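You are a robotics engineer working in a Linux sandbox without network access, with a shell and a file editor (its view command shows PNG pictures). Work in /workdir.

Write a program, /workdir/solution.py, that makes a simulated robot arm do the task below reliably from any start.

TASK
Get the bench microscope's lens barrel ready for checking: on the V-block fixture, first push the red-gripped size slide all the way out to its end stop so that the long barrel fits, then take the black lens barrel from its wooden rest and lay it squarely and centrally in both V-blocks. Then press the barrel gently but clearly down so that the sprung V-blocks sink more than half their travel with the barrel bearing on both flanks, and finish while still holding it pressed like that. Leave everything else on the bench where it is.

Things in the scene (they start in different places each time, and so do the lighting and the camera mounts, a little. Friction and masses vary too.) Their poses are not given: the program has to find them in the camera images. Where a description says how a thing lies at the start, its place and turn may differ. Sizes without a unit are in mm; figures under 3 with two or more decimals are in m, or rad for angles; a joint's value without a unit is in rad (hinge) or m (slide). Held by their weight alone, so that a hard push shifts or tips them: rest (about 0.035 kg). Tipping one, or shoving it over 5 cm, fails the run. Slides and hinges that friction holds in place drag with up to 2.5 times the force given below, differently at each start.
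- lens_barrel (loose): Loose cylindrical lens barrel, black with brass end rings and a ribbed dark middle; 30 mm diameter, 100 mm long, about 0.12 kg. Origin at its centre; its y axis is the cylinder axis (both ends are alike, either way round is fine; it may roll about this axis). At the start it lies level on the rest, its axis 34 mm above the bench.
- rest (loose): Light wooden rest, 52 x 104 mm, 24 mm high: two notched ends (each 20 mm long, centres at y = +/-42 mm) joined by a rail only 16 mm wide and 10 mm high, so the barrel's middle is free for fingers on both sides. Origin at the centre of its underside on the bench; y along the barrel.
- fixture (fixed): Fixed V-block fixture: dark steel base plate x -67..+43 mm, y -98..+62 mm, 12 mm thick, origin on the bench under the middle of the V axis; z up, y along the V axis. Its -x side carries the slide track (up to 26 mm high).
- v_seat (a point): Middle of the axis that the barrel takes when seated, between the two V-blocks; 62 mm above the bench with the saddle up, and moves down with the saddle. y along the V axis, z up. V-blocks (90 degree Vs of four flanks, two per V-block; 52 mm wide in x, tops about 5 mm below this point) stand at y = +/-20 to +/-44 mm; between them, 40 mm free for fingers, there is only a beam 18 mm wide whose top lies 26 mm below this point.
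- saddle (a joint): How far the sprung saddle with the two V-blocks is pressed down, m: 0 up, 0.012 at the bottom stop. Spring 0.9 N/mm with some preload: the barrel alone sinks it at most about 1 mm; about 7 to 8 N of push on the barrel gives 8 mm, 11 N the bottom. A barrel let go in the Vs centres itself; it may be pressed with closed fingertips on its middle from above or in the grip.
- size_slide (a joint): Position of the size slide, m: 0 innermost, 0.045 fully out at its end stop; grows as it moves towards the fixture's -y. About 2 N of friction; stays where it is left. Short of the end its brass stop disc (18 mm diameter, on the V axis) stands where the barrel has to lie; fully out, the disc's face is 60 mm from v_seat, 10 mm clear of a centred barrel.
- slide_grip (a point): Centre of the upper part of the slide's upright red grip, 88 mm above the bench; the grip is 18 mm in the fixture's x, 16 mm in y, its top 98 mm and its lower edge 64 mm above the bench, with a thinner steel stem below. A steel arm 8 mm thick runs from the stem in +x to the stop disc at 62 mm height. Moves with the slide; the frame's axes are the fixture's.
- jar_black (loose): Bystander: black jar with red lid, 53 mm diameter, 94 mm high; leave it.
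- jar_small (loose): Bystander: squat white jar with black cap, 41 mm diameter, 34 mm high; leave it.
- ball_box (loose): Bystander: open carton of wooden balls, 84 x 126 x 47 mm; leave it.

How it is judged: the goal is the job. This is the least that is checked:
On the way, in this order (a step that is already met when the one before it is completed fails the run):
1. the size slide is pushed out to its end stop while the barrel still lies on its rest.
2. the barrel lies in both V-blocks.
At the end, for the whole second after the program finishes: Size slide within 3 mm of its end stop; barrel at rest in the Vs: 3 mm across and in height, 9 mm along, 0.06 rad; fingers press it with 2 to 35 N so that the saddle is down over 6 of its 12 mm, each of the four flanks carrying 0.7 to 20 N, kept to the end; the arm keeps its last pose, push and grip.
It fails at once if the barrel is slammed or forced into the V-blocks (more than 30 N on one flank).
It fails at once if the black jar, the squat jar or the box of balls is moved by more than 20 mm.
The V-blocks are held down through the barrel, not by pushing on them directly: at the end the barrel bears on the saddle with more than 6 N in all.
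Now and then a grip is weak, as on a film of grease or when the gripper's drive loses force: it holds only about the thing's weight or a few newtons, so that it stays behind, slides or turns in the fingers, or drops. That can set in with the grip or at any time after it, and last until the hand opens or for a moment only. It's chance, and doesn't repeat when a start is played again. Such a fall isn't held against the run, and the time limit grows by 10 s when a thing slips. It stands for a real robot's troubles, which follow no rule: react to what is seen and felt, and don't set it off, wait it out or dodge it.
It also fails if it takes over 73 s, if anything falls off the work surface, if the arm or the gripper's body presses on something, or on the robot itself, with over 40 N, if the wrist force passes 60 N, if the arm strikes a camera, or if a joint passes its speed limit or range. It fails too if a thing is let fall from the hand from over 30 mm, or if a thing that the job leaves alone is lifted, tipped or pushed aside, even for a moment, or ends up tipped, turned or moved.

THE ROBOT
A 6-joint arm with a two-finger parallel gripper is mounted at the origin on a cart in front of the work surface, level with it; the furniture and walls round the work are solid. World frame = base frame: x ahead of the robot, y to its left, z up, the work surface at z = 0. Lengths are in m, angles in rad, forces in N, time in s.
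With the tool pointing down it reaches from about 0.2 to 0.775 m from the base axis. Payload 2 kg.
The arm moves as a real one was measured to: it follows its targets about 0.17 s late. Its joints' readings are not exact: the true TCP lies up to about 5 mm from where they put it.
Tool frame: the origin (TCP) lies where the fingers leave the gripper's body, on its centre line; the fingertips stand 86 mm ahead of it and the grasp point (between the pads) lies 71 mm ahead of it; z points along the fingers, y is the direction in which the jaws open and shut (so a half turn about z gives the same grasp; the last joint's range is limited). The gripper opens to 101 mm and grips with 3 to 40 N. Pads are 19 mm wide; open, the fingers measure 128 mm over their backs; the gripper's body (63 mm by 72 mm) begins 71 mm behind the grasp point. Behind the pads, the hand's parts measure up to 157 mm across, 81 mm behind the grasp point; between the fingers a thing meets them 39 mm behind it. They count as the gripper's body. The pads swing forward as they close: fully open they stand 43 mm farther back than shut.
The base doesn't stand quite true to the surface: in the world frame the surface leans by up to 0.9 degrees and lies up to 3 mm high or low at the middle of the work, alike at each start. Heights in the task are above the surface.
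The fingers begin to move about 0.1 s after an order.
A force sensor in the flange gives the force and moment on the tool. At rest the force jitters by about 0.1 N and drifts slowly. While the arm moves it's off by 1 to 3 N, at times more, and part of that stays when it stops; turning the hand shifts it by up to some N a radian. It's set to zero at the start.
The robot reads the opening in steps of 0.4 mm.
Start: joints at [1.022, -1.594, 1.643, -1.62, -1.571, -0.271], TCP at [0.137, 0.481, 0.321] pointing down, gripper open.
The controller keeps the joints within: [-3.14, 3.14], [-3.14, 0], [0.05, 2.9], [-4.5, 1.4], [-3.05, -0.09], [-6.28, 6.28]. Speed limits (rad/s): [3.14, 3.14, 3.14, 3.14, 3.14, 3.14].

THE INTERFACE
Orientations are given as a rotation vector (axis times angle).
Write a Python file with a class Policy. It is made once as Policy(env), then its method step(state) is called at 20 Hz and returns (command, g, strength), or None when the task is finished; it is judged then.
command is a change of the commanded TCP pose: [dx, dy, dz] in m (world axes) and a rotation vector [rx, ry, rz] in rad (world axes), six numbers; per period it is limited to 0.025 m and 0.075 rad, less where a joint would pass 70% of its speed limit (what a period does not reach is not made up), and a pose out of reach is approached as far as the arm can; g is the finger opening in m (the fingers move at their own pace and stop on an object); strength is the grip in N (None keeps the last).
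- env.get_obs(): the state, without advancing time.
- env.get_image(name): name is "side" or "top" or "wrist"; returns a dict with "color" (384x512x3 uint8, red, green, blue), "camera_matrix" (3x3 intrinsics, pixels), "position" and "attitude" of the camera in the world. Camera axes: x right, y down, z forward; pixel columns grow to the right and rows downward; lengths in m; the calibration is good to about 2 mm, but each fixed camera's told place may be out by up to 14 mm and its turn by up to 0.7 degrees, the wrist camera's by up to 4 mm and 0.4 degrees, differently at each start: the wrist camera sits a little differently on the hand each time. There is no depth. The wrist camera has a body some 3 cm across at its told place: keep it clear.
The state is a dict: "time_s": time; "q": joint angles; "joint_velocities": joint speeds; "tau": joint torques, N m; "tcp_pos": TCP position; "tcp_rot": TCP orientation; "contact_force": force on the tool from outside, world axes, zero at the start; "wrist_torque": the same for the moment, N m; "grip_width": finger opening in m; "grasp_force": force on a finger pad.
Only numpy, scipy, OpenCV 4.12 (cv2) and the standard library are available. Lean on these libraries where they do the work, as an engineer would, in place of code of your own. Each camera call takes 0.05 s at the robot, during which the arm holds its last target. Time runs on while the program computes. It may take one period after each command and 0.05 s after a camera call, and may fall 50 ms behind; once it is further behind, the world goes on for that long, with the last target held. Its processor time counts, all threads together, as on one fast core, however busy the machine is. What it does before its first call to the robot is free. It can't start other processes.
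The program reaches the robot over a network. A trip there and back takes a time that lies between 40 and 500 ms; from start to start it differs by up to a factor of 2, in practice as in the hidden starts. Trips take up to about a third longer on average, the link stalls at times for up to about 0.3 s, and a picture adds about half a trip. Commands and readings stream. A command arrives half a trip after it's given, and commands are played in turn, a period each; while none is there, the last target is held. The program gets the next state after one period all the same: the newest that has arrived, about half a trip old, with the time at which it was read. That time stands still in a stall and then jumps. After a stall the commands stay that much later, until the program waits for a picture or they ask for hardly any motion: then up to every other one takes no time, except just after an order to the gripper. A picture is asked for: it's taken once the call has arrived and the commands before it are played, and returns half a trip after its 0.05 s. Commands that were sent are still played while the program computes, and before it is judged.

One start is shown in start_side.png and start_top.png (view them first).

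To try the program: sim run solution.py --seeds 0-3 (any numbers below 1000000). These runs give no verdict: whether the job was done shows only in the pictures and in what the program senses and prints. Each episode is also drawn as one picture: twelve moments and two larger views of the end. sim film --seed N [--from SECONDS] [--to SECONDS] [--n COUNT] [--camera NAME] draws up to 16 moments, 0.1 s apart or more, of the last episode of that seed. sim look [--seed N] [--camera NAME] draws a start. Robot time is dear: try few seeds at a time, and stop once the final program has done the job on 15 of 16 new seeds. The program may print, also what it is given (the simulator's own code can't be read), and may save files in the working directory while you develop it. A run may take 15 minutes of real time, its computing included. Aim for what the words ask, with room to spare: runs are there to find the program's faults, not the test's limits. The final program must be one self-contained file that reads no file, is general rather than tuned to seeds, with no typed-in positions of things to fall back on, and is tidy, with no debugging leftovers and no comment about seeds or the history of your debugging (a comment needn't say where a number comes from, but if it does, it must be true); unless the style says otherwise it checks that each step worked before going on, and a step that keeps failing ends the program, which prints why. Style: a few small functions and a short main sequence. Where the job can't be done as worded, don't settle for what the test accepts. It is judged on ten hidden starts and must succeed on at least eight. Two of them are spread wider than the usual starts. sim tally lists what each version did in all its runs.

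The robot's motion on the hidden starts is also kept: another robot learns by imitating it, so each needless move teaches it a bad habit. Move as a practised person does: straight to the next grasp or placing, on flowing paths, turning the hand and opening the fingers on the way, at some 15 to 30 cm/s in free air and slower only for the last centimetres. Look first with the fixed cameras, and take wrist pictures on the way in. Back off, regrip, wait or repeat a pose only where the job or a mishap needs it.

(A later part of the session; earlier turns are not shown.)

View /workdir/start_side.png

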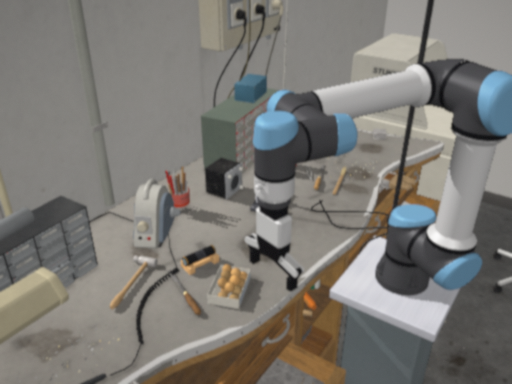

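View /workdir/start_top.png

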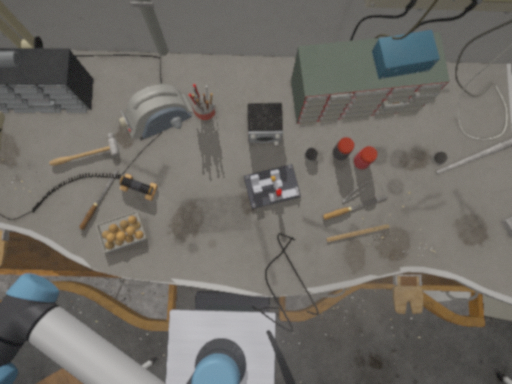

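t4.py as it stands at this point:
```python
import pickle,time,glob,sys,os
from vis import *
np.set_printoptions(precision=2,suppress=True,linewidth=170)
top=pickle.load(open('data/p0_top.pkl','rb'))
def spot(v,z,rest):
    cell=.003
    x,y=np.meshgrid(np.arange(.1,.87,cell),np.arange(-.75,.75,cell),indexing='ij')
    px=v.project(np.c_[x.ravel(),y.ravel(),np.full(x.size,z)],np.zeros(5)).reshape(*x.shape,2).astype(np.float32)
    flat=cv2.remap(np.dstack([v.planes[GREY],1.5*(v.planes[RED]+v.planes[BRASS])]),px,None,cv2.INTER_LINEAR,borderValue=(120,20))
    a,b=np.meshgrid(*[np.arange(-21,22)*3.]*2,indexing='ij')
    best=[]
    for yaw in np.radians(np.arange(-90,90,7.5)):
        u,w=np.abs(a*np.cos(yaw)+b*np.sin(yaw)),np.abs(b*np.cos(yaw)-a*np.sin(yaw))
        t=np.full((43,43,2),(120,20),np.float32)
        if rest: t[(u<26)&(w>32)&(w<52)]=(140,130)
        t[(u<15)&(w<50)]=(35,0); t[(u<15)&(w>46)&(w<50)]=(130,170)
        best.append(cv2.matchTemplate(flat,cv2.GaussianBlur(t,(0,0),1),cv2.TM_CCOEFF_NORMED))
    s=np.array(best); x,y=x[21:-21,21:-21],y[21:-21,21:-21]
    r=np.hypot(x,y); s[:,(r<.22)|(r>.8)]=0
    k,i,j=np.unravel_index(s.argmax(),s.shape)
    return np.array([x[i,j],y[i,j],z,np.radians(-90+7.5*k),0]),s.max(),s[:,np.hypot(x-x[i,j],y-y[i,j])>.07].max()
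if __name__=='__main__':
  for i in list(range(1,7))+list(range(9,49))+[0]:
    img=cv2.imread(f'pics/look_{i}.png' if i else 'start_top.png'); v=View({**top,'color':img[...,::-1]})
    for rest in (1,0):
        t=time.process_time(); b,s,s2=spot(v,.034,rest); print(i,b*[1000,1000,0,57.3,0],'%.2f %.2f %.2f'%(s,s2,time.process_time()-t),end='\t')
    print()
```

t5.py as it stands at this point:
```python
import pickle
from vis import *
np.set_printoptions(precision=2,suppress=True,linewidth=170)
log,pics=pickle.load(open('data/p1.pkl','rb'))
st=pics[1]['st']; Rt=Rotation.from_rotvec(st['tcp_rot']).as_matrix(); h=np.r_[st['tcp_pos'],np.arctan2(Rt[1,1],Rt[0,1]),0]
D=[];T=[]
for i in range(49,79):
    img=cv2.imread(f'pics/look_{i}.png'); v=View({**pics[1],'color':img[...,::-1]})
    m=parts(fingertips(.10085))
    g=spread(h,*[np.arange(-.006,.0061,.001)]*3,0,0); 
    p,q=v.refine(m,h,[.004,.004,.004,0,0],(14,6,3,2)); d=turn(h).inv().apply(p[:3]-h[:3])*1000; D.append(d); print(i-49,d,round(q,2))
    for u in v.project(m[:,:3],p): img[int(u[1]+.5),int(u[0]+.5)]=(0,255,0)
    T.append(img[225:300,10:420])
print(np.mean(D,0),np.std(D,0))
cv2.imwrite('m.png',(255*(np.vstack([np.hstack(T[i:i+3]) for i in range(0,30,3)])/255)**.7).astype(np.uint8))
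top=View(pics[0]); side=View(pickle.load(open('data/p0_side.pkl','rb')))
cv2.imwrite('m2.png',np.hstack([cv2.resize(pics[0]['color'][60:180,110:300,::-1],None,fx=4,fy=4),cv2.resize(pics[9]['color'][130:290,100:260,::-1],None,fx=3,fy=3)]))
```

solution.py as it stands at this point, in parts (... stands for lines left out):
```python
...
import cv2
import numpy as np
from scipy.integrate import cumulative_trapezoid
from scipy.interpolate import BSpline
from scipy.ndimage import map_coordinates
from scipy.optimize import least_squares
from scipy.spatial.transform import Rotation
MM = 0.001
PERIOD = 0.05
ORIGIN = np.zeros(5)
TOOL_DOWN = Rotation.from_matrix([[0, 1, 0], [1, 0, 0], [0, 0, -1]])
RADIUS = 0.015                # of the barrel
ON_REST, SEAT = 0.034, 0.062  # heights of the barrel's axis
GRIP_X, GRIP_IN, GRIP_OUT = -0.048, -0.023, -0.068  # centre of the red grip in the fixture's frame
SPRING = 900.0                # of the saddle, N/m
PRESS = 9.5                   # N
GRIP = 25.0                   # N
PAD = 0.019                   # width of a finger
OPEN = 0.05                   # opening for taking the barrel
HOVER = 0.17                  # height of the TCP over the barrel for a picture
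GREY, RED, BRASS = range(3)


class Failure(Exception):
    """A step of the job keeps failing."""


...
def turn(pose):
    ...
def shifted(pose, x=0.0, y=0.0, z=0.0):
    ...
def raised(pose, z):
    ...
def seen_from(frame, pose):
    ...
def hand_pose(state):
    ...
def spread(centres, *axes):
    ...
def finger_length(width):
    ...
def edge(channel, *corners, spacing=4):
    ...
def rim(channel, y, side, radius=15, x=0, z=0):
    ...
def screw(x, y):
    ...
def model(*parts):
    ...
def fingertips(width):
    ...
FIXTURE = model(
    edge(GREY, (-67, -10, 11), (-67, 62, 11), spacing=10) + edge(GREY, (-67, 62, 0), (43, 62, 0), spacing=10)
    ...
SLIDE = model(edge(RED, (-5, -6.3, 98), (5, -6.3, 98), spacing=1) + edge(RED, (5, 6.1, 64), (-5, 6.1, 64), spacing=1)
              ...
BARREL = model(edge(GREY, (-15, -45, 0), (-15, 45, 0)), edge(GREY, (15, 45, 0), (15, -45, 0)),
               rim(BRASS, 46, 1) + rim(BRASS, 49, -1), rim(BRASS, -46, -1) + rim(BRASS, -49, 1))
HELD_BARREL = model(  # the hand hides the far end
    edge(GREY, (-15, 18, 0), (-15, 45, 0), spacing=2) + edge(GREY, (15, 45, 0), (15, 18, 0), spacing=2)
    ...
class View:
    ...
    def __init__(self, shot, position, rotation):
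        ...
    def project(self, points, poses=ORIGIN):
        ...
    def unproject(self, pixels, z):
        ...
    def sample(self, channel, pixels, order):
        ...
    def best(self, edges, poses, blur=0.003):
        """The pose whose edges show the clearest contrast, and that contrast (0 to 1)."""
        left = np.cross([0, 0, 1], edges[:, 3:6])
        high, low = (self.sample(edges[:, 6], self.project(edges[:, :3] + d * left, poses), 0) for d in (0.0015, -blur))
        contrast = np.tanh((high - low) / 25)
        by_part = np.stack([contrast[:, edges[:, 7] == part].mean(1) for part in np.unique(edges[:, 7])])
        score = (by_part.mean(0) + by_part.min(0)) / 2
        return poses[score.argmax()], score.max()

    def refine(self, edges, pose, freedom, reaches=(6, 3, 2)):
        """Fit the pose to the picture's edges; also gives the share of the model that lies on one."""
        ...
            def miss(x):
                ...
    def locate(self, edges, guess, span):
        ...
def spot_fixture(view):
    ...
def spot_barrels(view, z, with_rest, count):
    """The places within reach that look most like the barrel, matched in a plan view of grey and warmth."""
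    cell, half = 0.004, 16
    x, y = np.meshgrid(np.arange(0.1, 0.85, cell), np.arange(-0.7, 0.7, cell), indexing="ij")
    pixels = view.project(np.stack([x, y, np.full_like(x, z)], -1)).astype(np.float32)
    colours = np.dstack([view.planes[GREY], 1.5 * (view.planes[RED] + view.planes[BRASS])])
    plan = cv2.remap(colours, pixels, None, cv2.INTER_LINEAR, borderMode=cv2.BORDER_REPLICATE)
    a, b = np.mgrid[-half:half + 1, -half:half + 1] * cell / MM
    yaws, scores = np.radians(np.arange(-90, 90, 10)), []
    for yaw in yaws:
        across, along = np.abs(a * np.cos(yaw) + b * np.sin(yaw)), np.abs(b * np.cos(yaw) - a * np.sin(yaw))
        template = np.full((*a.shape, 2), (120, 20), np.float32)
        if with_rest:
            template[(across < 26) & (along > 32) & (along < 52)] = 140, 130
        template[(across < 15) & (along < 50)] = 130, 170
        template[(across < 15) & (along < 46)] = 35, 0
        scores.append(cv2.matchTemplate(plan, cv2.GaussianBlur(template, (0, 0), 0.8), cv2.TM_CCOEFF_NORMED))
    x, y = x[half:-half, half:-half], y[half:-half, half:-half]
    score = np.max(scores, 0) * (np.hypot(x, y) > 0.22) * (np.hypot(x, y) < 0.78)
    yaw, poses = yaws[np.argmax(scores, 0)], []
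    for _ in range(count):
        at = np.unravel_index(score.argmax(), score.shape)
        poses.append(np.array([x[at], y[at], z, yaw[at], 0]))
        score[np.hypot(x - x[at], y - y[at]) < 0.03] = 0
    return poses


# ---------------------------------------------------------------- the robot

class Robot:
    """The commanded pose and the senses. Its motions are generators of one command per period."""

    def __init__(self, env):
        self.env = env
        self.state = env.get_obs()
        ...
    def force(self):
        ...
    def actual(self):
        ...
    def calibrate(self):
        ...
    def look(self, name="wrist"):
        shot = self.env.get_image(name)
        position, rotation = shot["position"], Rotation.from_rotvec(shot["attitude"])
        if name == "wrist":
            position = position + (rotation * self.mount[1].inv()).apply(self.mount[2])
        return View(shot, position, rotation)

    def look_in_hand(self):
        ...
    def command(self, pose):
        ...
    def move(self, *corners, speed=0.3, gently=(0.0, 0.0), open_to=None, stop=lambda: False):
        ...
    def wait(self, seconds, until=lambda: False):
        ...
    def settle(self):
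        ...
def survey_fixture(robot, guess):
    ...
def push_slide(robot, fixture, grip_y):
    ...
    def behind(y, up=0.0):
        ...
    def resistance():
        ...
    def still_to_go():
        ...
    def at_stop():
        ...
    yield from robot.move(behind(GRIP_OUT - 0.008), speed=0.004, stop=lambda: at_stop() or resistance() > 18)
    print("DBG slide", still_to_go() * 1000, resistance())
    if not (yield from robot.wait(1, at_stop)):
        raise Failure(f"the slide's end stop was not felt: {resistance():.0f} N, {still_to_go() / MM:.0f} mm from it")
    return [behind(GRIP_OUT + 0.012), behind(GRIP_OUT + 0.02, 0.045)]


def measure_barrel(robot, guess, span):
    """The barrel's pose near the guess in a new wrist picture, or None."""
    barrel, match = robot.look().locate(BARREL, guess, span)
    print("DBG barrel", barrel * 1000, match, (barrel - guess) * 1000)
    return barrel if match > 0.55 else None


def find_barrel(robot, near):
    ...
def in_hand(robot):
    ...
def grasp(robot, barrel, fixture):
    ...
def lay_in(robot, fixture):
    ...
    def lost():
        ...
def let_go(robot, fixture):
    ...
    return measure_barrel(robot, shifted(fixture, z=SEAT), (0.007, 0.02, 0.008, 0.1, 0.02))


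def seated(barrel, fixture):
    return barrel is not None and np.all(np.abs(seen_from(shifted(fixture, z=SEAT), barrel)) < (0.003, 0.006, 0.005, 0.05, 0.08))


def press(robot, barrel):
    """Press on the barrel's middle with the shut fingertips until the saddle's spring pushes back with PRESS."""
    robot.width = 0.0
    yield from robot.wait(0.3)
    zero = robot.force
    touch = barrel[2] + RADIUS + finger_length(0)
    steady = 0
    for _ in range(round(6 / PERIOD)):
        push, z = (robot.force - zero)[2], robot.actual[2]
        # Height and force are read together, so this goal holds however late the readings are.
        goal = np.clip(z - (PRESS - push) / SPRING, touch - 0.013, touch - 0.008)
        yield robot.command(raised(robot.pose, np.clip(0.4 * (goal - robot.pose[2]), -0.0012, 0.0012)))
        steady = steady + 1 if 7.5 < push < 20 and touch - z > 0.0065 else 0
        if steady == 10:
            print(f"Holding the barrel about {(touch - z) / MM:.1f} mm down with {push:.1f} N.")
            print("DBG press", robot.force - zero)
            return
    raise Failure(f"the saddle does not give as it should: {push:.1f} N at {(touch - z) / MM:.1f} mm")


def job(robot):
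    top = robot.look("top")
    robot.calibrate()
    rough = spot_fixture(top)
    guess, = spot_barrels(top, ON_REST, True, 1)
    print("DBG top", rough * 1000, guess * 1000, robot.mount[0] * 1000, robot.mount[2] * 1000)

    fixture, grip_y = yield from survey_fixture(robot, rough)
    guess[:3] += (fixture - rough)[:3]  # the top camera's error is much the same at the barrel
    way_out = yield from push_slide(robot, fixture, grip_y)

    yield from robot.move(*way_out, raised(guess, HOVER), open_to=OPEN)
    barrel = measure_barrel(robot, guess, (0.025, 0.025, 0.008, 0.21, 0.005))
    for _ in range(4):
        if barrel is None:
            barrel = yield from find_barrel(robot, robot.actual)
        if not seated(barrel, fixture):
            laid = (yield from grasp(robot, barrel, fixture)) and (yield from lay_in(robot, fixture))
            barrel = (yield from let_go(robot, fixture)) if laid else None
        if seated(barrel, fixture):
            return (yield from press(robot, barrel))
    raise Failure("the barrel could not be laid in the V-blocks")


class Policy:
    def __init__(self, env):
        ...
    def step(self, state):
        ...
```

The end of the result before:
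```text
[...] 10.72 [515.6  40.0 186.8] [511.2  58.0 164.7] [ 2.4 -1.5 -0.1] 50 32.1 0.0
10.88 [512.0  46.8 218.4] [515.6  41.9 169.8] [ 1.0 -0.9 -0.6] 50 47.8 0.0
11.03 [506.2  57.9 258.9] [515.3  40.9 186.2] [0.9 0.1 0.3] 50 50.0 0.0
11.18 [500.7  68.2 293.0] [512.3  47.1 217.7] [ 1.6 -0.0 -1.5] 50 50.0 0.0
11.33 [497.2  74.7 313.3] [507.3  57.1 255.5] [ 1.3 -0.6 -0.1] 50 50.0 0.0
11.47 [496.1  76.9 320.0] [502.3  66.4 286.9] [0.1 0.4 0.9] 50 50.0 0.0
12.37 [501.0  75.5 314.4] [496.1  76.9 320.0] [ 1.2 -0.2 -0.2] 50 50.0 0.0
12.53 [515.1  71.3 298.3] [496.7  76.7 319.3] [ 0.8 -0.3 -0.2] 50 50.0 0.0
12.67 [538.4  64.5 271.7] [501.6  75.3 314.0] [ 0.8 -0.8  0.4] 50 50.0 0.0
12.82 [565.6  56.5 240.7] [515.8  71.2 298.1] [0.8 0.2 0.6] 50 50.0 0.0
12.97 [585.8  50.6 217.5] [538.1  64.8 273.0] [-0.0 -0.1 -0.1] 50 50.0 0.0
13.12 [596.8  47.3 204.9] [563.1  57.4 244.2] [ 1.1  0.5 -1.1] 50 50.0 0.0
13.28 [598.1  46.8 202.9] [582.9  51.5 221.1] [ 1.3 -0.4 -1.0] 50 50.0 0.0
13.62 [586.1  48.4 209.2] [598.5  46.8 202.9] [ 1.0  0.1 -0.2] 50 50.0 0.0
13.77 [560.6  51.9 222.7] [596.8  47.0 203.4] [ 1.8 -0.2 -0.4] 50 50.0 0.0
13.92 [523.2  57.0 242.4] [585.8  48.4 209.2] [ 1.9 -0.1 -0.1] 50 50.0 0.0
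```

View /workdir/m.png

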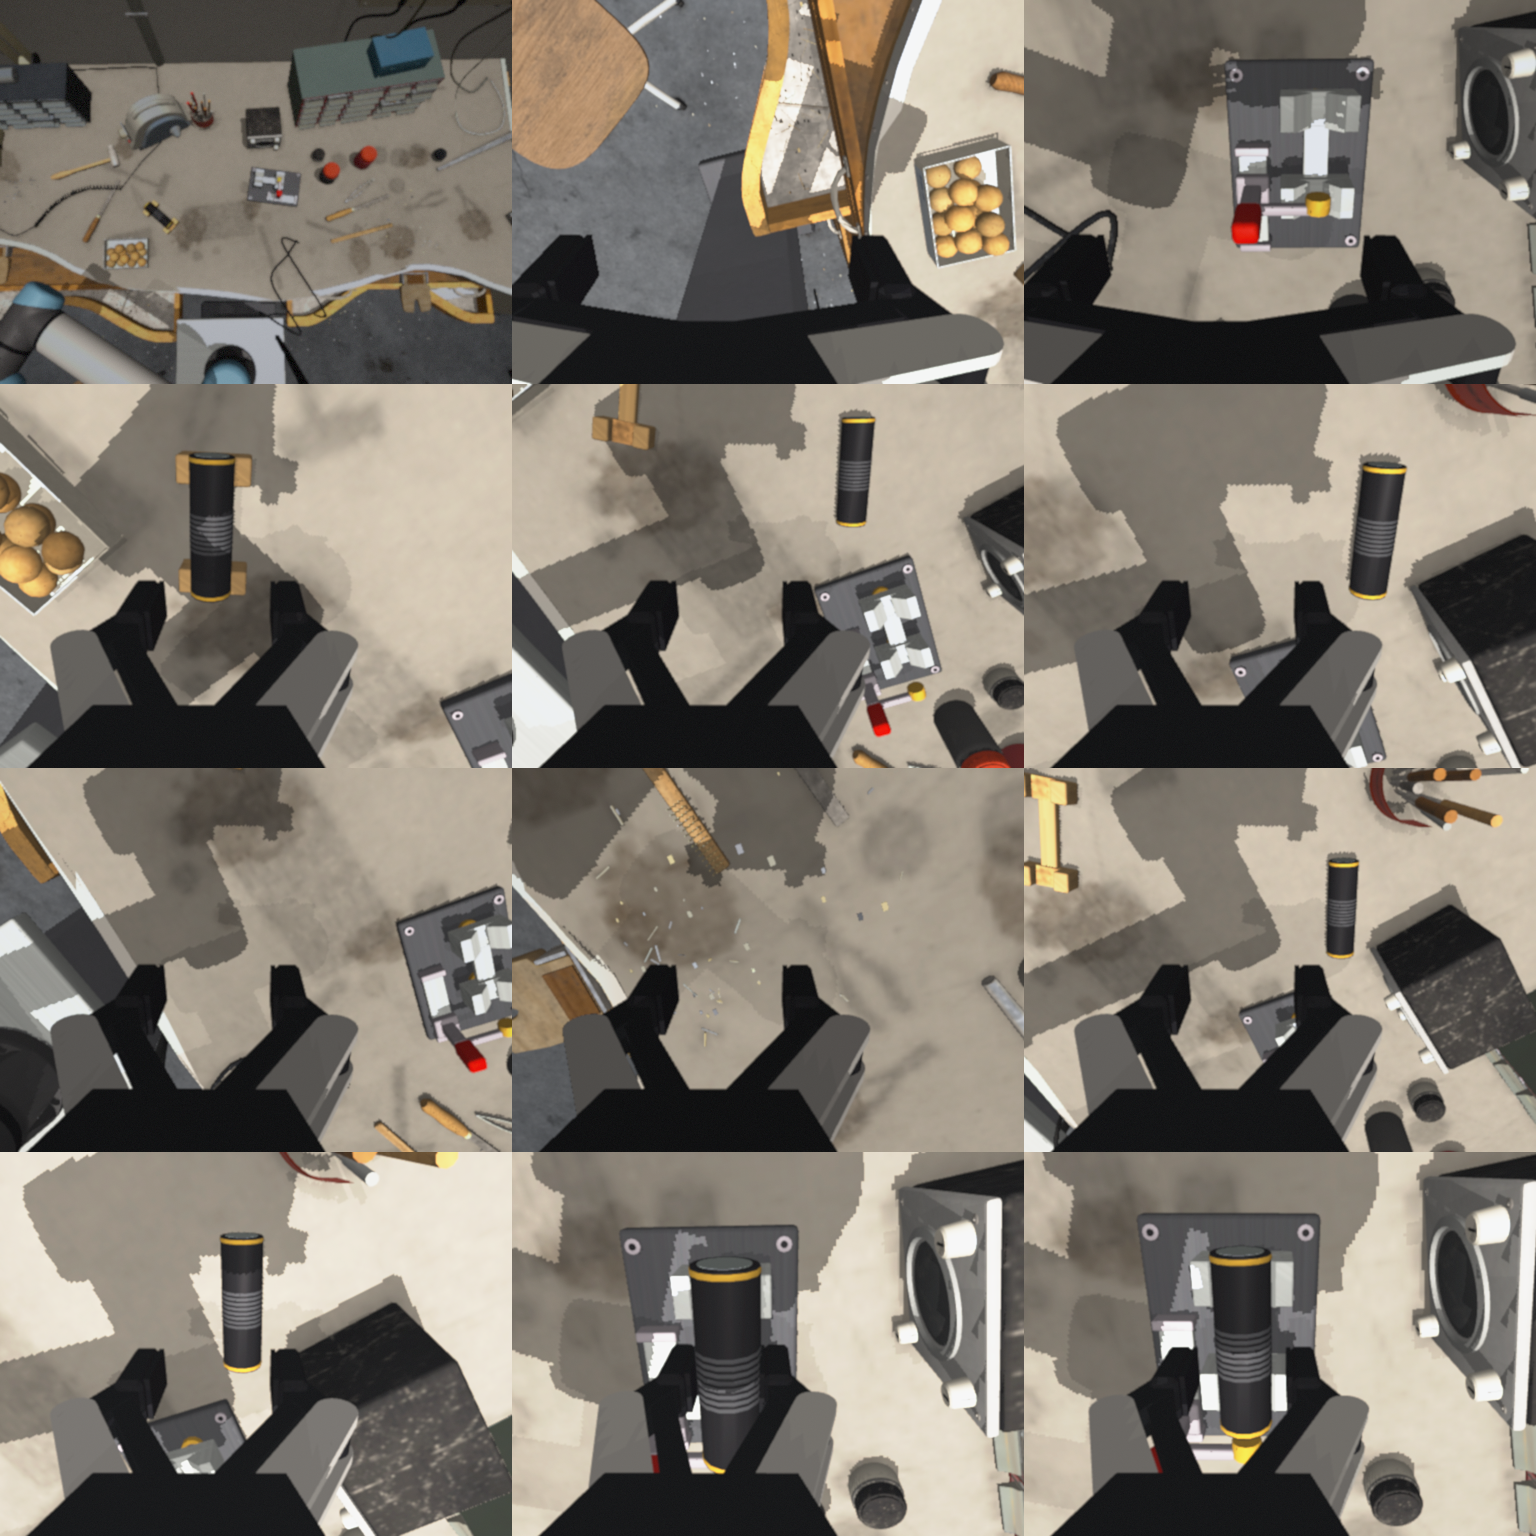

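```bash
cd /workdir; python3 - <<'E'
s=open('solution.py').read()
# candidates must be inside the picture
s=s.replace('''    x, y = x[half:-half, half:-half], y[half:-half, half:-half]
    score = np.max(scores, 0) * (np.hypot(x, y) > 0.22) * (np.hypot(x, y) < 0.78)
''','''    x, y, pixels = (grid[half:-half, half:-half] for grid in (x, y, pixels))
    pictured = np.all((pixels > 20) & (pixels < np.array(colours.shape[1::-1]) - 20), -1)
    score = np.max(scores, 0) * pictured * (np.hypot(x, y) > 0.22) * (np.hypot(x, y) < 0.78)
''')
s=s.replace('''# ---------------------------------------------------------------- the robot
''','''def barrel_near(view, guess, span):
    """The barrel's pose within span of the guess, or None."""
    barrel, match = view.locate(BARREL, guess, span)
    print("DBG barrel", barrel * 1000, match, (barrel - guess) * 1000)
    return barrel if match > 0.7 else None


def barrel_anywhere(view):
    """The barrel's pose wherever it lies in the picture, also propped up, or None."""
    fits = [view.locate(BARREL, guess, (0.013, 0.013, 0.025, 0.11, 0.61)) for guess in spot_barrels(view, 0.038, False, 4)]
    barrel, match = max(fits, key=lambda fit: fit[1])
    print("DBG search", barrel * 1000, np.array([f[1] for f in fits]))
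    return barrel if match > 0.7 else None


# ---------------------------------------------------------------- the robot
''')
s=s.replace('''        shot = self.env.get_image(name)
        position,''','''        shot = self.env.get_image(name)
        self.state = self.env.get_obs()
        position,''')
a=s.index('def measure_barrel'); b=s.index('def press')
s=s[:a]+'''def hover(barrel):
    """Where the hand stands for a close picture of the barrel."""
    return shifted(barrel * [1, 1, 1, 1, 0], 0, -0.01, 0.17)


def find_barrel(robot):
    """Look for a lost barrel, first where it left the hand, and follow it until it lies still."""
    x, y, _, yaw, _ = robot.actual
    robot.width = OPEN
    for dx, z in ((0, 0.22), (0, 0.34), (0.14, 0.34), (-0.14, 0.34)):
        station = np.array([x + dx, y, z, yaw, 0])
        station[:2] *= min(1, 0.7 / np.hypot(x + dx, y))
        yield from robot.move(raised(robot.pose, max(0, 0.2 - robot.pose[2])), station)
        barrel = barrel_anywhere(robot.look())
        for _ in range(8):
            if barrel is None:
                break
            yield from robot.move(hover(barrel))
            before, barrel = barrel, barrel_anywhere(robot.look())
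            if barrel is not None and np.hypot(*(barrel - before)[:2]) < 0.003:
                return barrel
    raise Failure("the barrel is nowhere to be seen")


def plan_grasp(barrel, fixture, depth):
    """Hand pose nearest the barrel's middle with the fingertips up to depth below its axis, clear of the fixture."""
    across = np.linspace(RADIUS, OPEN / 2 + 0.015, 4)
    footprint = spread(ORIGIN, np.r_[across, -across], (-0.012, 0, 0.012), 0, 0, 0)[:, :3]
    options = []
    for along in np.arange(-0.03, 0.031, 0.002):
        point = shifted(barrel, y=along)
        local = seen_from(fixture, point)
        x, y, _ = (local[:3] + turn(local).apply(footprint)).T / MM
        heights = [top for x0, x1, y0, y1, top in SOLIDS if np.any((x > x0) & (x < x1) & (y > y0) & (y < y1))]
        free = min(depth, local[2] - (max(heights, default=-np.inf) + 1) * MM)
        options.append((free - 0.1 * abs(along), free, point))
    _, free, point = max(options, key=lambda option: option[0])
    if free < 0:
        raise Failure("the barrel lies where the fingers cannot get round it")
    point[4] *= 0.5 * (abs(point[4]) > 0.1)
    return shifted(point, z=finger_length(2 * RADIUS) - free)


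def in_hand(robot):
    return abs(robot.state["grip_width"] - 2 * RADIUS) < 0.0035


def grasp(robot, hand):
    """Go down to the hand pose and close. False if the barrel is not felt firmly between the fingers."""
    zero = robot.force
    robot.width = OPEN
    if not (yield from robot.move(raised(hand, min(0.05, (robot.pose - hand)[2] / 2)), hand, gently=(0.02, 0.06),
                                  stop=lambda: (robot.force - zero)[2] > 10)):
        return False
    robot.width = 2 * RADIUS - 0.006
    return (yield from robot.wait(1.6, lambda: in_hand(robot) and robot.state["grasp_force"] > GRIP / 2))


def lay_in(robot, fixture, held):
    """Carry the barrel over and lower it into the Vs, allowing for how it sits in the hand. False if it is lost."""
    def lost():
        return not in_hand(robot)

    over = shifted(fixture, z=SEAT - held[2] + 0.028 + 0.05 * abs(held[4]))
    clear = np.r_[0.7 * robot.pose[:2] + 0.3 * over[:2], over[2], robot.pose[3:]]
    if not (yield from robot.move(raised(robot.pose, 0.7 * (over - robot.pose)[2]), clear, over, speed=0.23, stop=lost)):
        return False
    seen, match = robot.look_in_hand().locate(HELD_BARREL, held, (0.001, 0.02, 0.013, 0.005, 0.46))
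    print("DBG held", held * 1000, seen * 1000, match)
    _, y, z, _, tilt = seen if match > 0.55 else held
    tilt = np.clip(tilt, -0.3, 0.3) if abs(tilt) > 0.06 else 0
    seat = shifted(fixture, z=SEAT - 0.001) - [0, 0, 0, 0, tilt]
    hand = shifted(seat, 0, -np.clip(y, -0.007, 0.007), -z)  # the fingers have to fit between the V-blocks
    zero = robot.force
    yield from robot.move(hand, speed=0.1, gently=(0.015, 0.035), stop=lambda: lost() or (robot.force - zero)[2] > 9)
    yield from robot.settle()
    print("DBG laid", robot.force - zero)
    return not lost()


def let_go(robot, fixture):
    """Open, rise until shut fingertips would clear the barrel, and see how it lies."""
    robot.width = 2 * RADIUS + 0.012
    yield from robot.wait(0.2)
    yield from robot.move(shifted(fixture, z=SEAT + RADIUS + finger_length(0) + 0.01))
    return barrel_near(robot.look(), shifted(fixture, z=SEAT), (0.007, 0.025, 0.008, 0.1, 0.02))


def seated(barrel, fixture):
    tolerance = 0.003, 0.004, 0.005, 0.05, 0.08
    return barrel is not None and np.all(np.abs(seen_from(shifted(fixture, z=SEAT), barrel)) < tolerance)


'''+s[b:]
a=s.index('    yield from robot.move(*way_out'); b=s.index('class Policy')
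s=s[:a]+'''    yield from robot.move(*way_out, hover(guess), open_to=OPEN)
    barrel = barrel_near(robot.look(), guess, (0.025, 0.025, 0.008, 0.21, 0.005))
    for depth in (0.015, 0.009, 0.009, 0.009, 0.009, 0.009):  # a stray barrel may lie on the bench or askew on its rest
        if barrel is None:
            barrel = yield from find_barrel(robot)
        if not seated(barrel, fixture):
            hand = plan_grasp(barrel, fixture, depth)
            laid = (yield from grasp(robot, hand)) and (yield from lay_in(robot, fixture, seen_from(hand, barrel)))
            barrel = (yield from let_go(robot, fixture)) if laid else None
        if seated(barrel, fixture):
            return (yield from press(robot, barrel))
    raise Failure("the barrel could not be laid in the V-blocks")


'''+s[b:]
s=s.replace("HOVER = 0.17                  # height of the TCP over the barrel for a picture\n","")
s=s.replace('''GREY, RED, BRASS = range(3)''','''SOLIDS = ((-67, 43, -98, 62, 12), (-26, 26, 20, 44, 57), (-26, 26, -44, -20, 57), (-9, 9, -20, 20, 36),
          (-62, -35, -98, 0, 26), (-57, 9, -79, -60, 98))  # the fixture, slide out: x and y ranges and height, mm
GREY, RED, BRASS = range(3)''')
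# press is centred on the fixture: make sure the hand is there first
s=s.replace('''def press(robot, barrel):
    """Press on the barrel's middle with the shut fingertips until the saddle's spring pushes back with PRESS."""
    robot.width = 0.0
    yield from robot.wait(0.3)
''','''def press(robot, fixture, barrel):
    """Press on the barrel's middle with the shut fingertips until the saddle's spring pushes back with PRESS."""
    robot.width = 0.0
    yield from robot.move(shifted(fixture, z=SEAT + RADIUS + finger_length(0) + 0.007))
    yield from robot.wait(0.2)
    yield from robot.settle()
''').replace("press(robot, barrel))","press(robot, fixture, barrel))")
open('solution.py','w').write(s)
E
cat > t8.py <<'E'
import pickle,glob,time
from solution import *
np.set_printoptions(precision=2,suppress=True,linewidth=170)
for f in sorted(glob.glob('data/run_9_*')+glob.glob('data/run_1[01]_*')):
    log,pics,m=pickle.load(open(f,'rb')); print(f)
    for p in pics[1:]:
        R=Rotation.from_rotvec(p['attitude']); t=time.process_time()
        barrel_anywhere(View(p,p['position']+(R*m[1].inv()).apply(m[2]),R))
print(time.process_time()-t)
F=np.zeros(5)
for b in ([0,.3,.034,.3,0],[0,.03,.062,0,0],[0,.002,.062,0,0],[0,.075,.038,0,-.5],[.058,0,.015,0,0],[0,.078,.015,1.57,0],[0,.12,.015,0,0]):
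    try: print(b,plan_grasp(np.array(b),F,.009)*1000)
    except Failure as e: print(b,e)
E
python3 t8.py
```

```text
data/run_10_241256.pkl
DBG search [ 155.29  317.48  162.62 1475.7    28.52] [0.29 0.31 0.29 0.46]
DBG search [  524.66  -287.12    60.48 -1579.52  -146.1 ] [0.1  0.4  0.24 0.17]
DBG search [553.2  192.11  58.91 180.59 780.82] [0.1  0.32 0.26 0.45]
DBG search [499.72 257.19  32.93 239.01 -29.69] [1.   0.32 0.29 0.49]
DBG search [ 561.63  157.48   48.53 -944.56 -838.52] [0.18 0.46 0.38 0.31]
DBG search [ 425.68 -155.69   63.81 -620.64  625.28] [0.22 0.22 0.27 0.24]
DBG search [ 455.41 -139.74   62.53  -98.41   16.84] [0.42 0.79 0.31 0.15]
data/run_11_256015.pkl
DBG search [ 172.9   307.1   148.47 1442.5    59.07] [0.28 0.47 0.29 0.32]
DBG search [ 642.36   50.99  -56.62 1188.53 1073.76] [0.54 0.29 0.18 0.44]
DBG search [504.1  249.29  33.97 446.26 -30.51] [0.1  1.   0.38 0.28]
DBG search [ 624.04   43.28   62.21 -200.65  -48.12] [1.   0.29 0.45 0.19]
DBG search [ 623.47   43.67   63.09 -197.15  -30.27] [0.95 0.62 0.46 0.1 ]
DBG search [ 619.16   42.54   70.22 -226.78   42.69] [0.44 0.38 0.32 0.45]
DBG search [ 621.61   31.99   64.88 -195.56  -18.2 ] [0.94 0.42 0.19 0.28]
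DBG search [ 709.69  -41.22   55.54 1499.56  155.69] [0.41 0.31 0.32 0.17]
DBG search [ 618.93   19.3    64.22 -195.14  -22.58] [0.42 0.97 0.29 0.64]
data/run_9_237105.pkl
DBG search [  193.15   287.11   119.63 -1893.32  -234.14] [0.32 0.47 0.4  0.47]
DBG search [ 614.83 -231.26   18.02  380.8   389.03] [0.29 0.27 0.24 0.23]
DBG search [ 460.65  217.73   33.06 -738.01  -10.29] [1.   0.28 0.15 0.36]
DBG search [ 599.11   46.63   32.21 -487.61  159.17] [1.   0.27 0.28 0.32]
DBG search [ 670.41    6.72   26.98 -500.15   83.65] [0.21 0.99 0.23 0.5 ]
DBG search [ 544.85  -54.03   48.48 1495.62 -188.89] [0.19 0.45 0.47 0.33]
DBG search [ 512.53 -468.67   -7.73 -349.37 -357.81] [0.   0.31 0.32 0.27]
DBG search [ 671.84    5.5    25.51 -513.14   58.2 ] [1.   0.   0.23 0.47]
DBG search [ 672.75    2.31   16.41 -520.73  -26.29] [0.19 0.14 0.42 1.  ]
DBG search [  717.33   -70.7     27.43 -1279.79  1170.49] [0.24 0.32 0.37 0.28]
DBG search [  729.78   -76.67   -37.9  -1554.37  -246.21] [0.36 0.33 0.13 0.42]
0.5444991590000008
[0, 0.3, 0.034, 0.3, 0] [ -0.  300.  107.9 300.    0. ]
[0, 0.03, 0.062, 0, 0] [  0.    6.  135.9   0.    0. ]
[0, 0.002, 0.062, 0, 0] [  0.    2.  135.9   0.    0. ]
[0, 0.075, 0.038, 0, -0.5] [   0.     93.28  109.61    0.   -250.  ]
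[0.058, 0, 0.015, 0, 0] [58.   0.  95.9  0.   0. ]
[0, 0.078, 0.015, 1.57, 0] the barrel lies where the fingers cannot get round it
[0, 0.12, 0.015, 0, 0] [  0.  120.   88.9   0.    0. ]
```

```bash
cd /workdir; cat > t9.py <<'E'
import pickle,glob,time
from solution import *
np.set_printoptions(precision=2,suppress=True,linewidth=170)
T=[]
for f,i in (('10',3),('10',4),('10',5),('10',7),('9',5),('9',9)):
    log,pics,m=pickle.load(open(glob.glob(f'data/run_{f}_*')[0],'rb')); p=pics[i]
    R=Rotation.from_rotvec(p['attitude']); v=View(p,p['position']+(R*m[1].inv()).apply(m[2]),R)
    im=p['color'][...,::-1].copy()
    for k,c in enumerate(spot_barrels(v,.038,False,6)):
        a,b=v.project(np.array([[0,-.05,0],[0,.05,0]]),c).astype(int); cv2.line(im,tuple(a),tuple(b),(0,255,0)); cv2.putText(im,str(k),tuple((a+b)//2),0,.6,(0,0,255),2)
    T.append(im)
cv2.imwrite('m.png',np.vstack([np.hstack(T[:3]),np.hstack(T[3:])]))
E
python3 t9.py
```

View /workdir/m.png

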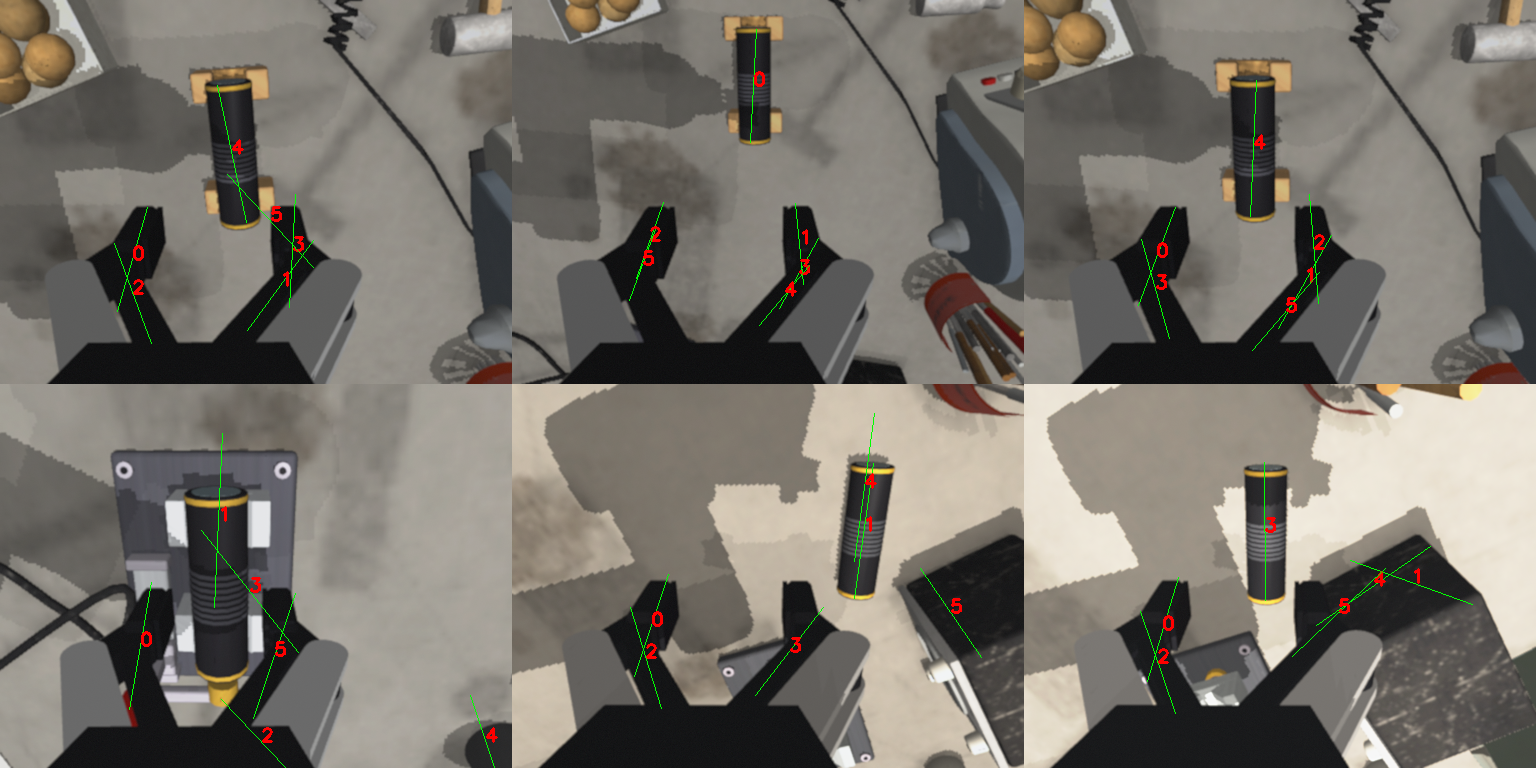

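```bash
cd /workdir; python3 - <<'E'
s=open('solution.py').read()
s=s.replace('''    a, b = np.mgrid[-half''','''    brass = (view.planes[BRASS] > 0.35 * view.planes[GREY] + 8).astype(np.uint8)
    brass = cv2.dilate(cv2.remap(cv2.dilate(brass, None), pixels, None, cv2.INTER_NEAREST), np.ones((7, 7)))
    a, b = np.mgrid[-half''')
s=s.replace('''        scores.append(cv2.matchTemplate(plan, cv2.GaussianBlur(template, (0, 0), 0.8), cv2.TM_CCOEFF_NORMED))
''','''        scores.append(cv2.matchTemplate(plan, cv2.GaussianBlur(template, (0, 0), 0.8), cv2.TM_CCOEFF_NORMED))
        if not with_rest:  # only its rings tell a bare barrel from the black fingers
            end = np.round(0.048 / cell * np.array([-np.sin(yaw), np.cos(yaw)])).astype(int)
            scores[-1] *= (np.roll(brass, end, (0, 1)) & np.roll(brass, -end, (0, 1)))[half:-half, half:-half]
''')
s=s.replace("    return poses\n\n\ndef barrel_near","    return poses\n\n\ndef barrel_near")
s=s.replace('''    for _ in range(count):
        at =''','''    while len(poses) < count and score.max() > 0:
        at =''')
s=s.replace("barrel, match = max(fits, key=lambda fit: fit[1])","barrel, match = max(fits, key=lambda fit: fit[1], default=(None, 0))")
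s=s.replace('print("DBG search", barrel * 1000,','print("DBG search", None if barrel is None else barrel * 1000,')
s=s.replace("(0.013, 0.013, 0.025, 0.11, 0.61)","(0.016, 0.016, 0.025, 0.11, 0.61)").replace("0.038, False, 4)","0.038, False, 3)")
open('solution.py','w').write(s)
E
sed -i "s#glob.glob('data/run_9_\*')#glob.glob('data/run_[4-9]_*')#" t8.py; python3 t8.py | head -70
```

```text
data/run_10_241256.pkl
DBG search [ 227.74  358.06   16.01 -142.69  308.58] [0.41 0.31 0.45]
DBG search [ 451.14 -218.37   55.3    48.15 -692.48] [0.23]
DBG search [500.37 261.18  33.69 241.24 -22.81] [1.   0.14]
DBG search [499.72 257.19  32.93 239.01 -29.69] [1.]
DBG search [499.65 257.08  33.24 239.61 -29.53] [1.   0.14]
DBG search None []
DBG search [ 455.41 -140.09   63.2   -96.57   -4.4 ] [1.]
data/run_11_256015.pkl
DBG search [ 253.59  471.19   56.83 -208.19  542.97] [0.4  0.27 0.44]
DBG search None []
DBG search [504.1  249.29  33.97 446.26 -30.51] [1.   0.22 0.27]
DBG search [ 624.04   43.28   62.21 -200.65  -48.12] [1.]
DBG search [ 623.47   43.67   63.09 -197.15  -30.27] [0.95]
DBG search None []
DBG search [ 621.61   31.99   64.87 -195.55  -18.39] [0.94]
DBG search None []
DBG search [ 618.92   19.29   64.2  -195.12  -22.8 ] [0.97]
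data/run_4_266658.pkl
DBG search [ 226.88  447.3    69.69 -173.    561.04] [0.49 0.35 0.26]
DBG search None []
DBG search [ 491.7   204.78   32.56 -155.57   -9.11] [0.92]
DBG search None []
DBG search [ 569.39 -156.64   62.47 -347.27   -2.86] [0.95]
data/run_5_256689.pkl
DBG search [ 352.06  275.37  -13.79  273.47 -571.02] [0.32 0.29 0.51]
DBG search None []
DBG search [435.9  168.22  33.18 316.39 -23.26] [1.   0.22 0.15]
DBG search None []
DBG search [ 463.02 -110.77   62.65  305.8   -16.59] [0.99]
data/run_6_263867.pkl
DBG search [225.11 458.44  77.13  37.83 162.79] [0.36 0.32 0.37]
DBG search None []
DBG search [ 508.07  125.     33.24 -867.95  -19.5 ] [1.]
DBG search None []
DBG search [457.67 -74.6   62.3   47.17 -14.82] [0.97]
data/run_7_249456.pkl
DBG search [224.78 496.84   8.86   6.91 162.57] [0.45 0.44 0.46]
DBG search None []
DBG search [ 473.69  306.58   33.58 -281.37   -8.47] [0.97 0.19 0.24]
DBG search None []
DBG search [ 520.02  -30.92   63.65 -297.8    -4.37] [1.]
data/run_8_260614.pkl
DBG search [ 258.37  418.21  -21.35 -198.31  564.83] [0.45 0.41 0.35]
DBG search None []
DBG search [440.7  197.98  33.02 -66.83 -19.96] [1.   0.17 0.17]
DBG search None []
DBG search [ 561.26 -102.9    64.44 -299.57   -3.01] [1.]
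data/run_9_237105.pkl
DBG search [ 218.28  402.9    86.96 -156.32  298.  ] [0.35 0.5  0.36]
DBG search None []
DBG search [ 460.65  217.73   33.06 -738.01  -10.29] [1.  0.1]
DBG search [ 599.11   46.63   32.21 -487.61  159.17] [1.   0.23]
DBG search [ 670.41    6.72   26.98 -500.15   83.65] [0.99]
DBG search [ 536.18 -105.54   70.33 -335.03 -384.08] [0.4  0.23 0.27]
DBG search None []
DBG search [ 671.84    5.5    25.51 -513.14   58.2 ] [1.   0.32 1.  ]
DBG search [ 672.75    2.31   16.41 -520.73  -26.29] [1.   0.14 0.15]
DBG search None []
DBG search [ 566.37 -123.76   63.76 -161.55  -15.13] [0.99]
0.2240007999999989
[0, 0.3, 0.034, 0.3, 0] [ -0.  300.  107.9 300.    0. ]
[0, 0.03, 0.062, 0, 0] [  0.    6.  135.9   0.    0. ]
[0, 0.002, 0.062, 0, 0] [  0.    2.  135.9   0.    0. ]
[0, 0.075, 0.038, 0, -0.5] [   0.     93.28  109.61    0.   -250.  ]
[0.058, 0, 0.015, 0, 0] [58.   0.  95.9  0.   0. ]
[0, 0.078, 0.015, 1.57, 0] the barrel lies where the fingers cannot get round it
[0, 0.12, 0.015, 0, 0] [  0.  120.   88.9   0.    0. ]
```

```bash
cd /workdir; python3 - <<'E'
s=open('solution.py').read()
s=s.replace('''def barrel_anywhere(view):
    """The barrel's pose wherever it lies in the picture, also propped up, or None."""
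    fits = [view.locate(BARREL, guess, (0.016, 0.016, 0.025, 0.11, 0.61)) for guess in spot_barrels(view, 0.038, False, 3)]
''','''def barrel_anywhere(view, yaw):
    """The barrel's pose, taken the way round nearest to yaw, wherever it lies in the picture, or None."""
    guesses = [guess + [0, 0, 0, np.pi * round((yaw - guess[3]) / np.pi), 0] for guess in spot_barrels(view, 0.038, False, 3)]
    fits = [view.locate(BARREL, guess, (0.016, 0.016, 0.025, 0.11, 0.61)) for guess in guesses]
''').replace("barrel_anywhere(robot.look())","barrel_anywhere(robot.look(), robot.pose[3])")
open('solution.py','w').write(s)
E
for s in $(seq 100 159); do sim look --seed $s --camera top >/dev/null; done; ls pics/look_* | wc -l
cat > t10.py <<'E'
import pickle
from solution import *
top=pickle.load(open('data/p0_top.pkl','rb')); T=[]
for i in list(range(1,7))+list(range(9,49))+list(range(79,139)):
    img=cv2.imread(f'pics/look_{i}.png'); v=View({**top,'color':img[...,::-1]},top['position'],Rotation.from_rotvec(top['attitude']))
    f=spot_fixture(v); b,=spot_barrels(v,ON_REST,True,1)
    im=img.copy(); t=[]
    for p in (f,b):
        a,c=v.project(np.array([[0,-.04,0],[0,.04,0]]),p+[0,0,.036*(p is f),0,0]); cv2.line(im,tuple(a.round().astype(int)),tuple(c.round().astype(int)),(0,255,0))
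        t.append(cv2.getRectSubPix(im,(70,70),tuple(map(float,(a+c)/2))))
    T.append(np.hstack(t))
T+=[T[0]*0]*(-len(T)%10)
cv2.imwrite('m.png',np.vstack([np.hstack(T[i:i+10]) for i in range(0,len(T),10)]))
E
python3 t10.py
```

View /workdir/m.png

```bash
cd /workdir; for k in "8 17" "1 28" "2 49"; do set -- $k; (cat solution.py hooks.txt; echo "DROP=$2"; cat inject.txt) > drop.py; sim run drop.py --seeds $1; done
```

```text
138
```

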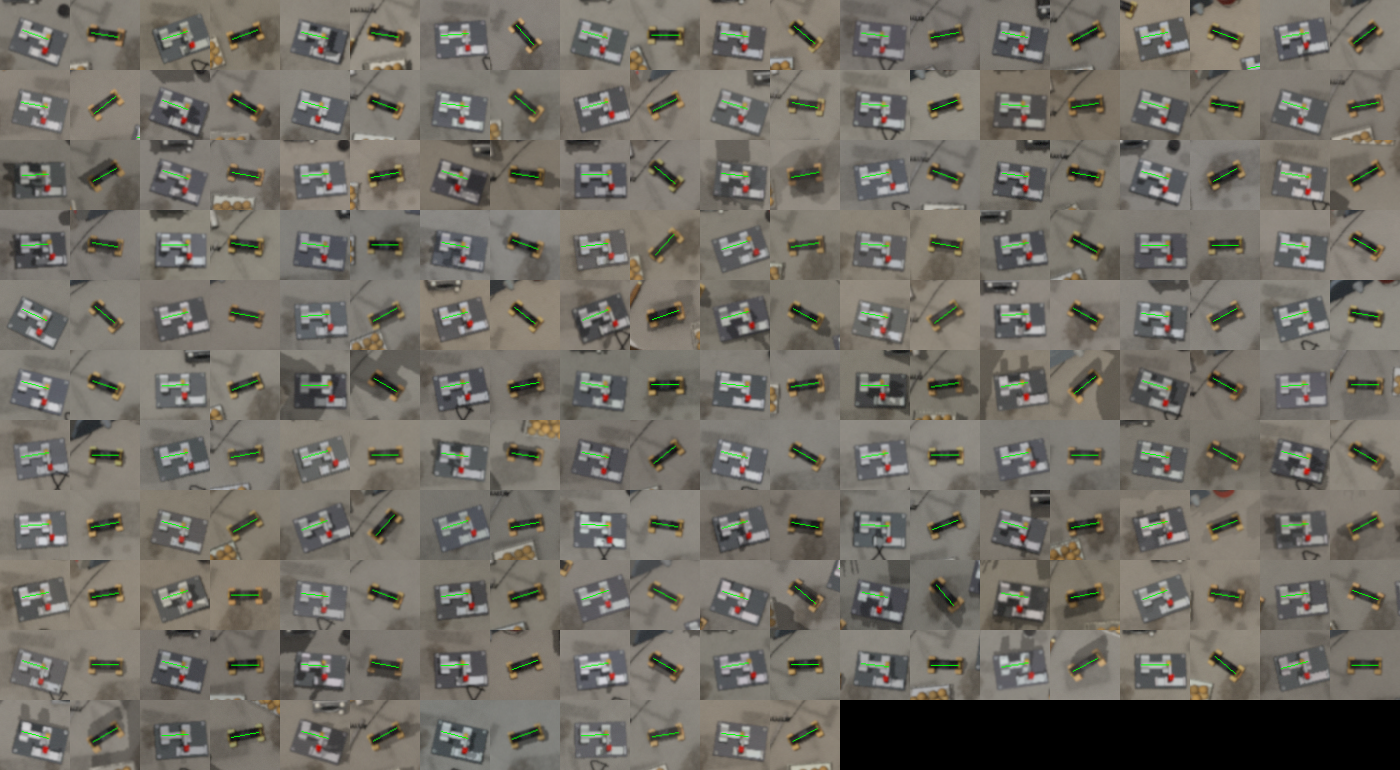

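```text
seed 8: stopped at 13.75 s: the force at the wrist passed 60 N (13.75 s, 1.14 s of it while the program computed)
  peaks (forces smoothed over 0.04 s; joint_speed as a share of its limit): {'wrist_N': 63.56, 'joint_speed': 0.32}
  printed:
    DBG top [543.68 -33.8    0.   209.44   0.  ] [ 644.     80.     34.   -349.07    0.  ] [16.74 89.72 87.3 ] [ 1.56 -0.54 -0.09]
    DBG fixture [545.04 -25.08   1.43 186.33  -6.7 ] 0.9310344827586207 grip -0.02799999999999997 0.98071593
    DBG slide -1.2394285434312842 10.041629434520244
    DBG barrel [ 645.49   89.09   36.73 -413.81   -8.65] 1.0 [  0.13   0.37   1.3  -64.75  -8.65]
    DBG search [604.77  35.78  18.67 269.61  -5.67] [0.92 0.13 0.19]
    DBG search [604.68  35.64  17.05 272.71 -20.32] [0.99 0.27 0.17]
seed 8 drawn, picture: /workdir/pics/film_11_8.png
1 run
seed 1: ran (22.83 s, 0.62 s of it while the program computed)
  peaks (forces smoothed over 0.04 s; joint_speed as a share of its limit): {'wrist_N': 17.5, 'joint_speed': 0.37}
  printed:
    DBG top [451.01 -93.86   0.   315.73   0.  ] [424.   184.    34.   349.07   0.  ] [16.74 89.72 87.3 ] [ 3.    0.33 -0.14]
    DBG fixture [ 463.53 -111.69    0.48  305.97  -10.07] 0.8706896551724138 grip -0.030999999999999948 0.9930049
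    DBG slide -1.4196307079086754 10.29412021829449
    DBG barrel [436.01 168.55  33.87 316.35 -14.69] 0.9871794871794872 [ -0.51   2.37  -0.61 -32.72 -14.69]
    DBG search [453.07 -80.65  64.31 303.92   6.09] [1.]
    DBG search [453.15 -81.22  63.26 305.16  -5.54] [1.]
    DBG held [  0.    24.   -74.04   0.    -5.54] [  0.13  23.72 -73.84 -11.84 -26.53] 0.9
    DBG laid [-1.61  0.58  3.  ]
    DBG barrel [457.96 -95.02  63.32 305.88  -9.02] 0.9487179487179487 [-5.38 16.07  0.85 -0.09  1.05]
    DBG held [ -0.    10.   -74.     0.    -9.02] [ -0.28   9.61 -73.94   1.42 -32.85] 0.9
    DBG laid [1.23 0.95 3.33]
    DBG barrel [ 462.09 -108.34   63.06  305.97  -13.84] 0.9743589743589743 [-1.25  2.75  0.58  0.01 -3.77]
    Holding the barrel about 8.7 mm down with 9.0 N.
    DBG press [-1.84  1.44  9.18]
    saved data/run_12_256689.pkl [389.96   0.   250.87   0.   389.96 185.93]
seed 1 drawn, picture: /workdir/pics/film_12_1.png
1 run
seed 2: ran (15.79 s, 0.18 s of it while the program computed)
  peaks (forces smoothed over 0.04 s; joint_speed as a share of its limit): {'wrist_N': 11.87, 'joint_speed': 0.24}
  printed:
    DBG top [ 530.98  -31.32    0.   -282.4     0.  ] [ 488.    308.     34.   -174.53    0.  ] [16.74 89.72 87.31] [-0.39  1.7   0.96]
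    DBG fixture [ 520.67  -31.68    0.7  -301.26    0.42] 0.8879310344827587 grip -0.03399999999999999 0.99734384
    DBG slide -1.579171884082711 9.41372489196117
    DBG barrel [ 474.    306.79   34.24 -281.68   -2.65] 0.9743589743589743 [  -3.69   -0.86   -0.46 -107.15   -2.65]
    DBG held [  0.     0.   -67.9    0.    -2.65] [ -0.05  -1.04 -68.29   1.4  -28.18] 0.9
    DBG laid [-1.24  0.65  2.  ]
    DBG barrel [ 520.32  -29.95   64.93 -298.85   10.09] 0.9743589743589743 [-0.34  1.76  2.23  2.41  9.67]
    Holding the barrel about 9.8 mm down with 8.9 N.
    DBG press [-2.12  0.93  8.97]
    saved data/run_13_249456.pkl [389.96   0.   250.87   0.   389.96 185.93]
seed 2 drawn, picture: /workdir/pics/film_13_2.png
1 run
```

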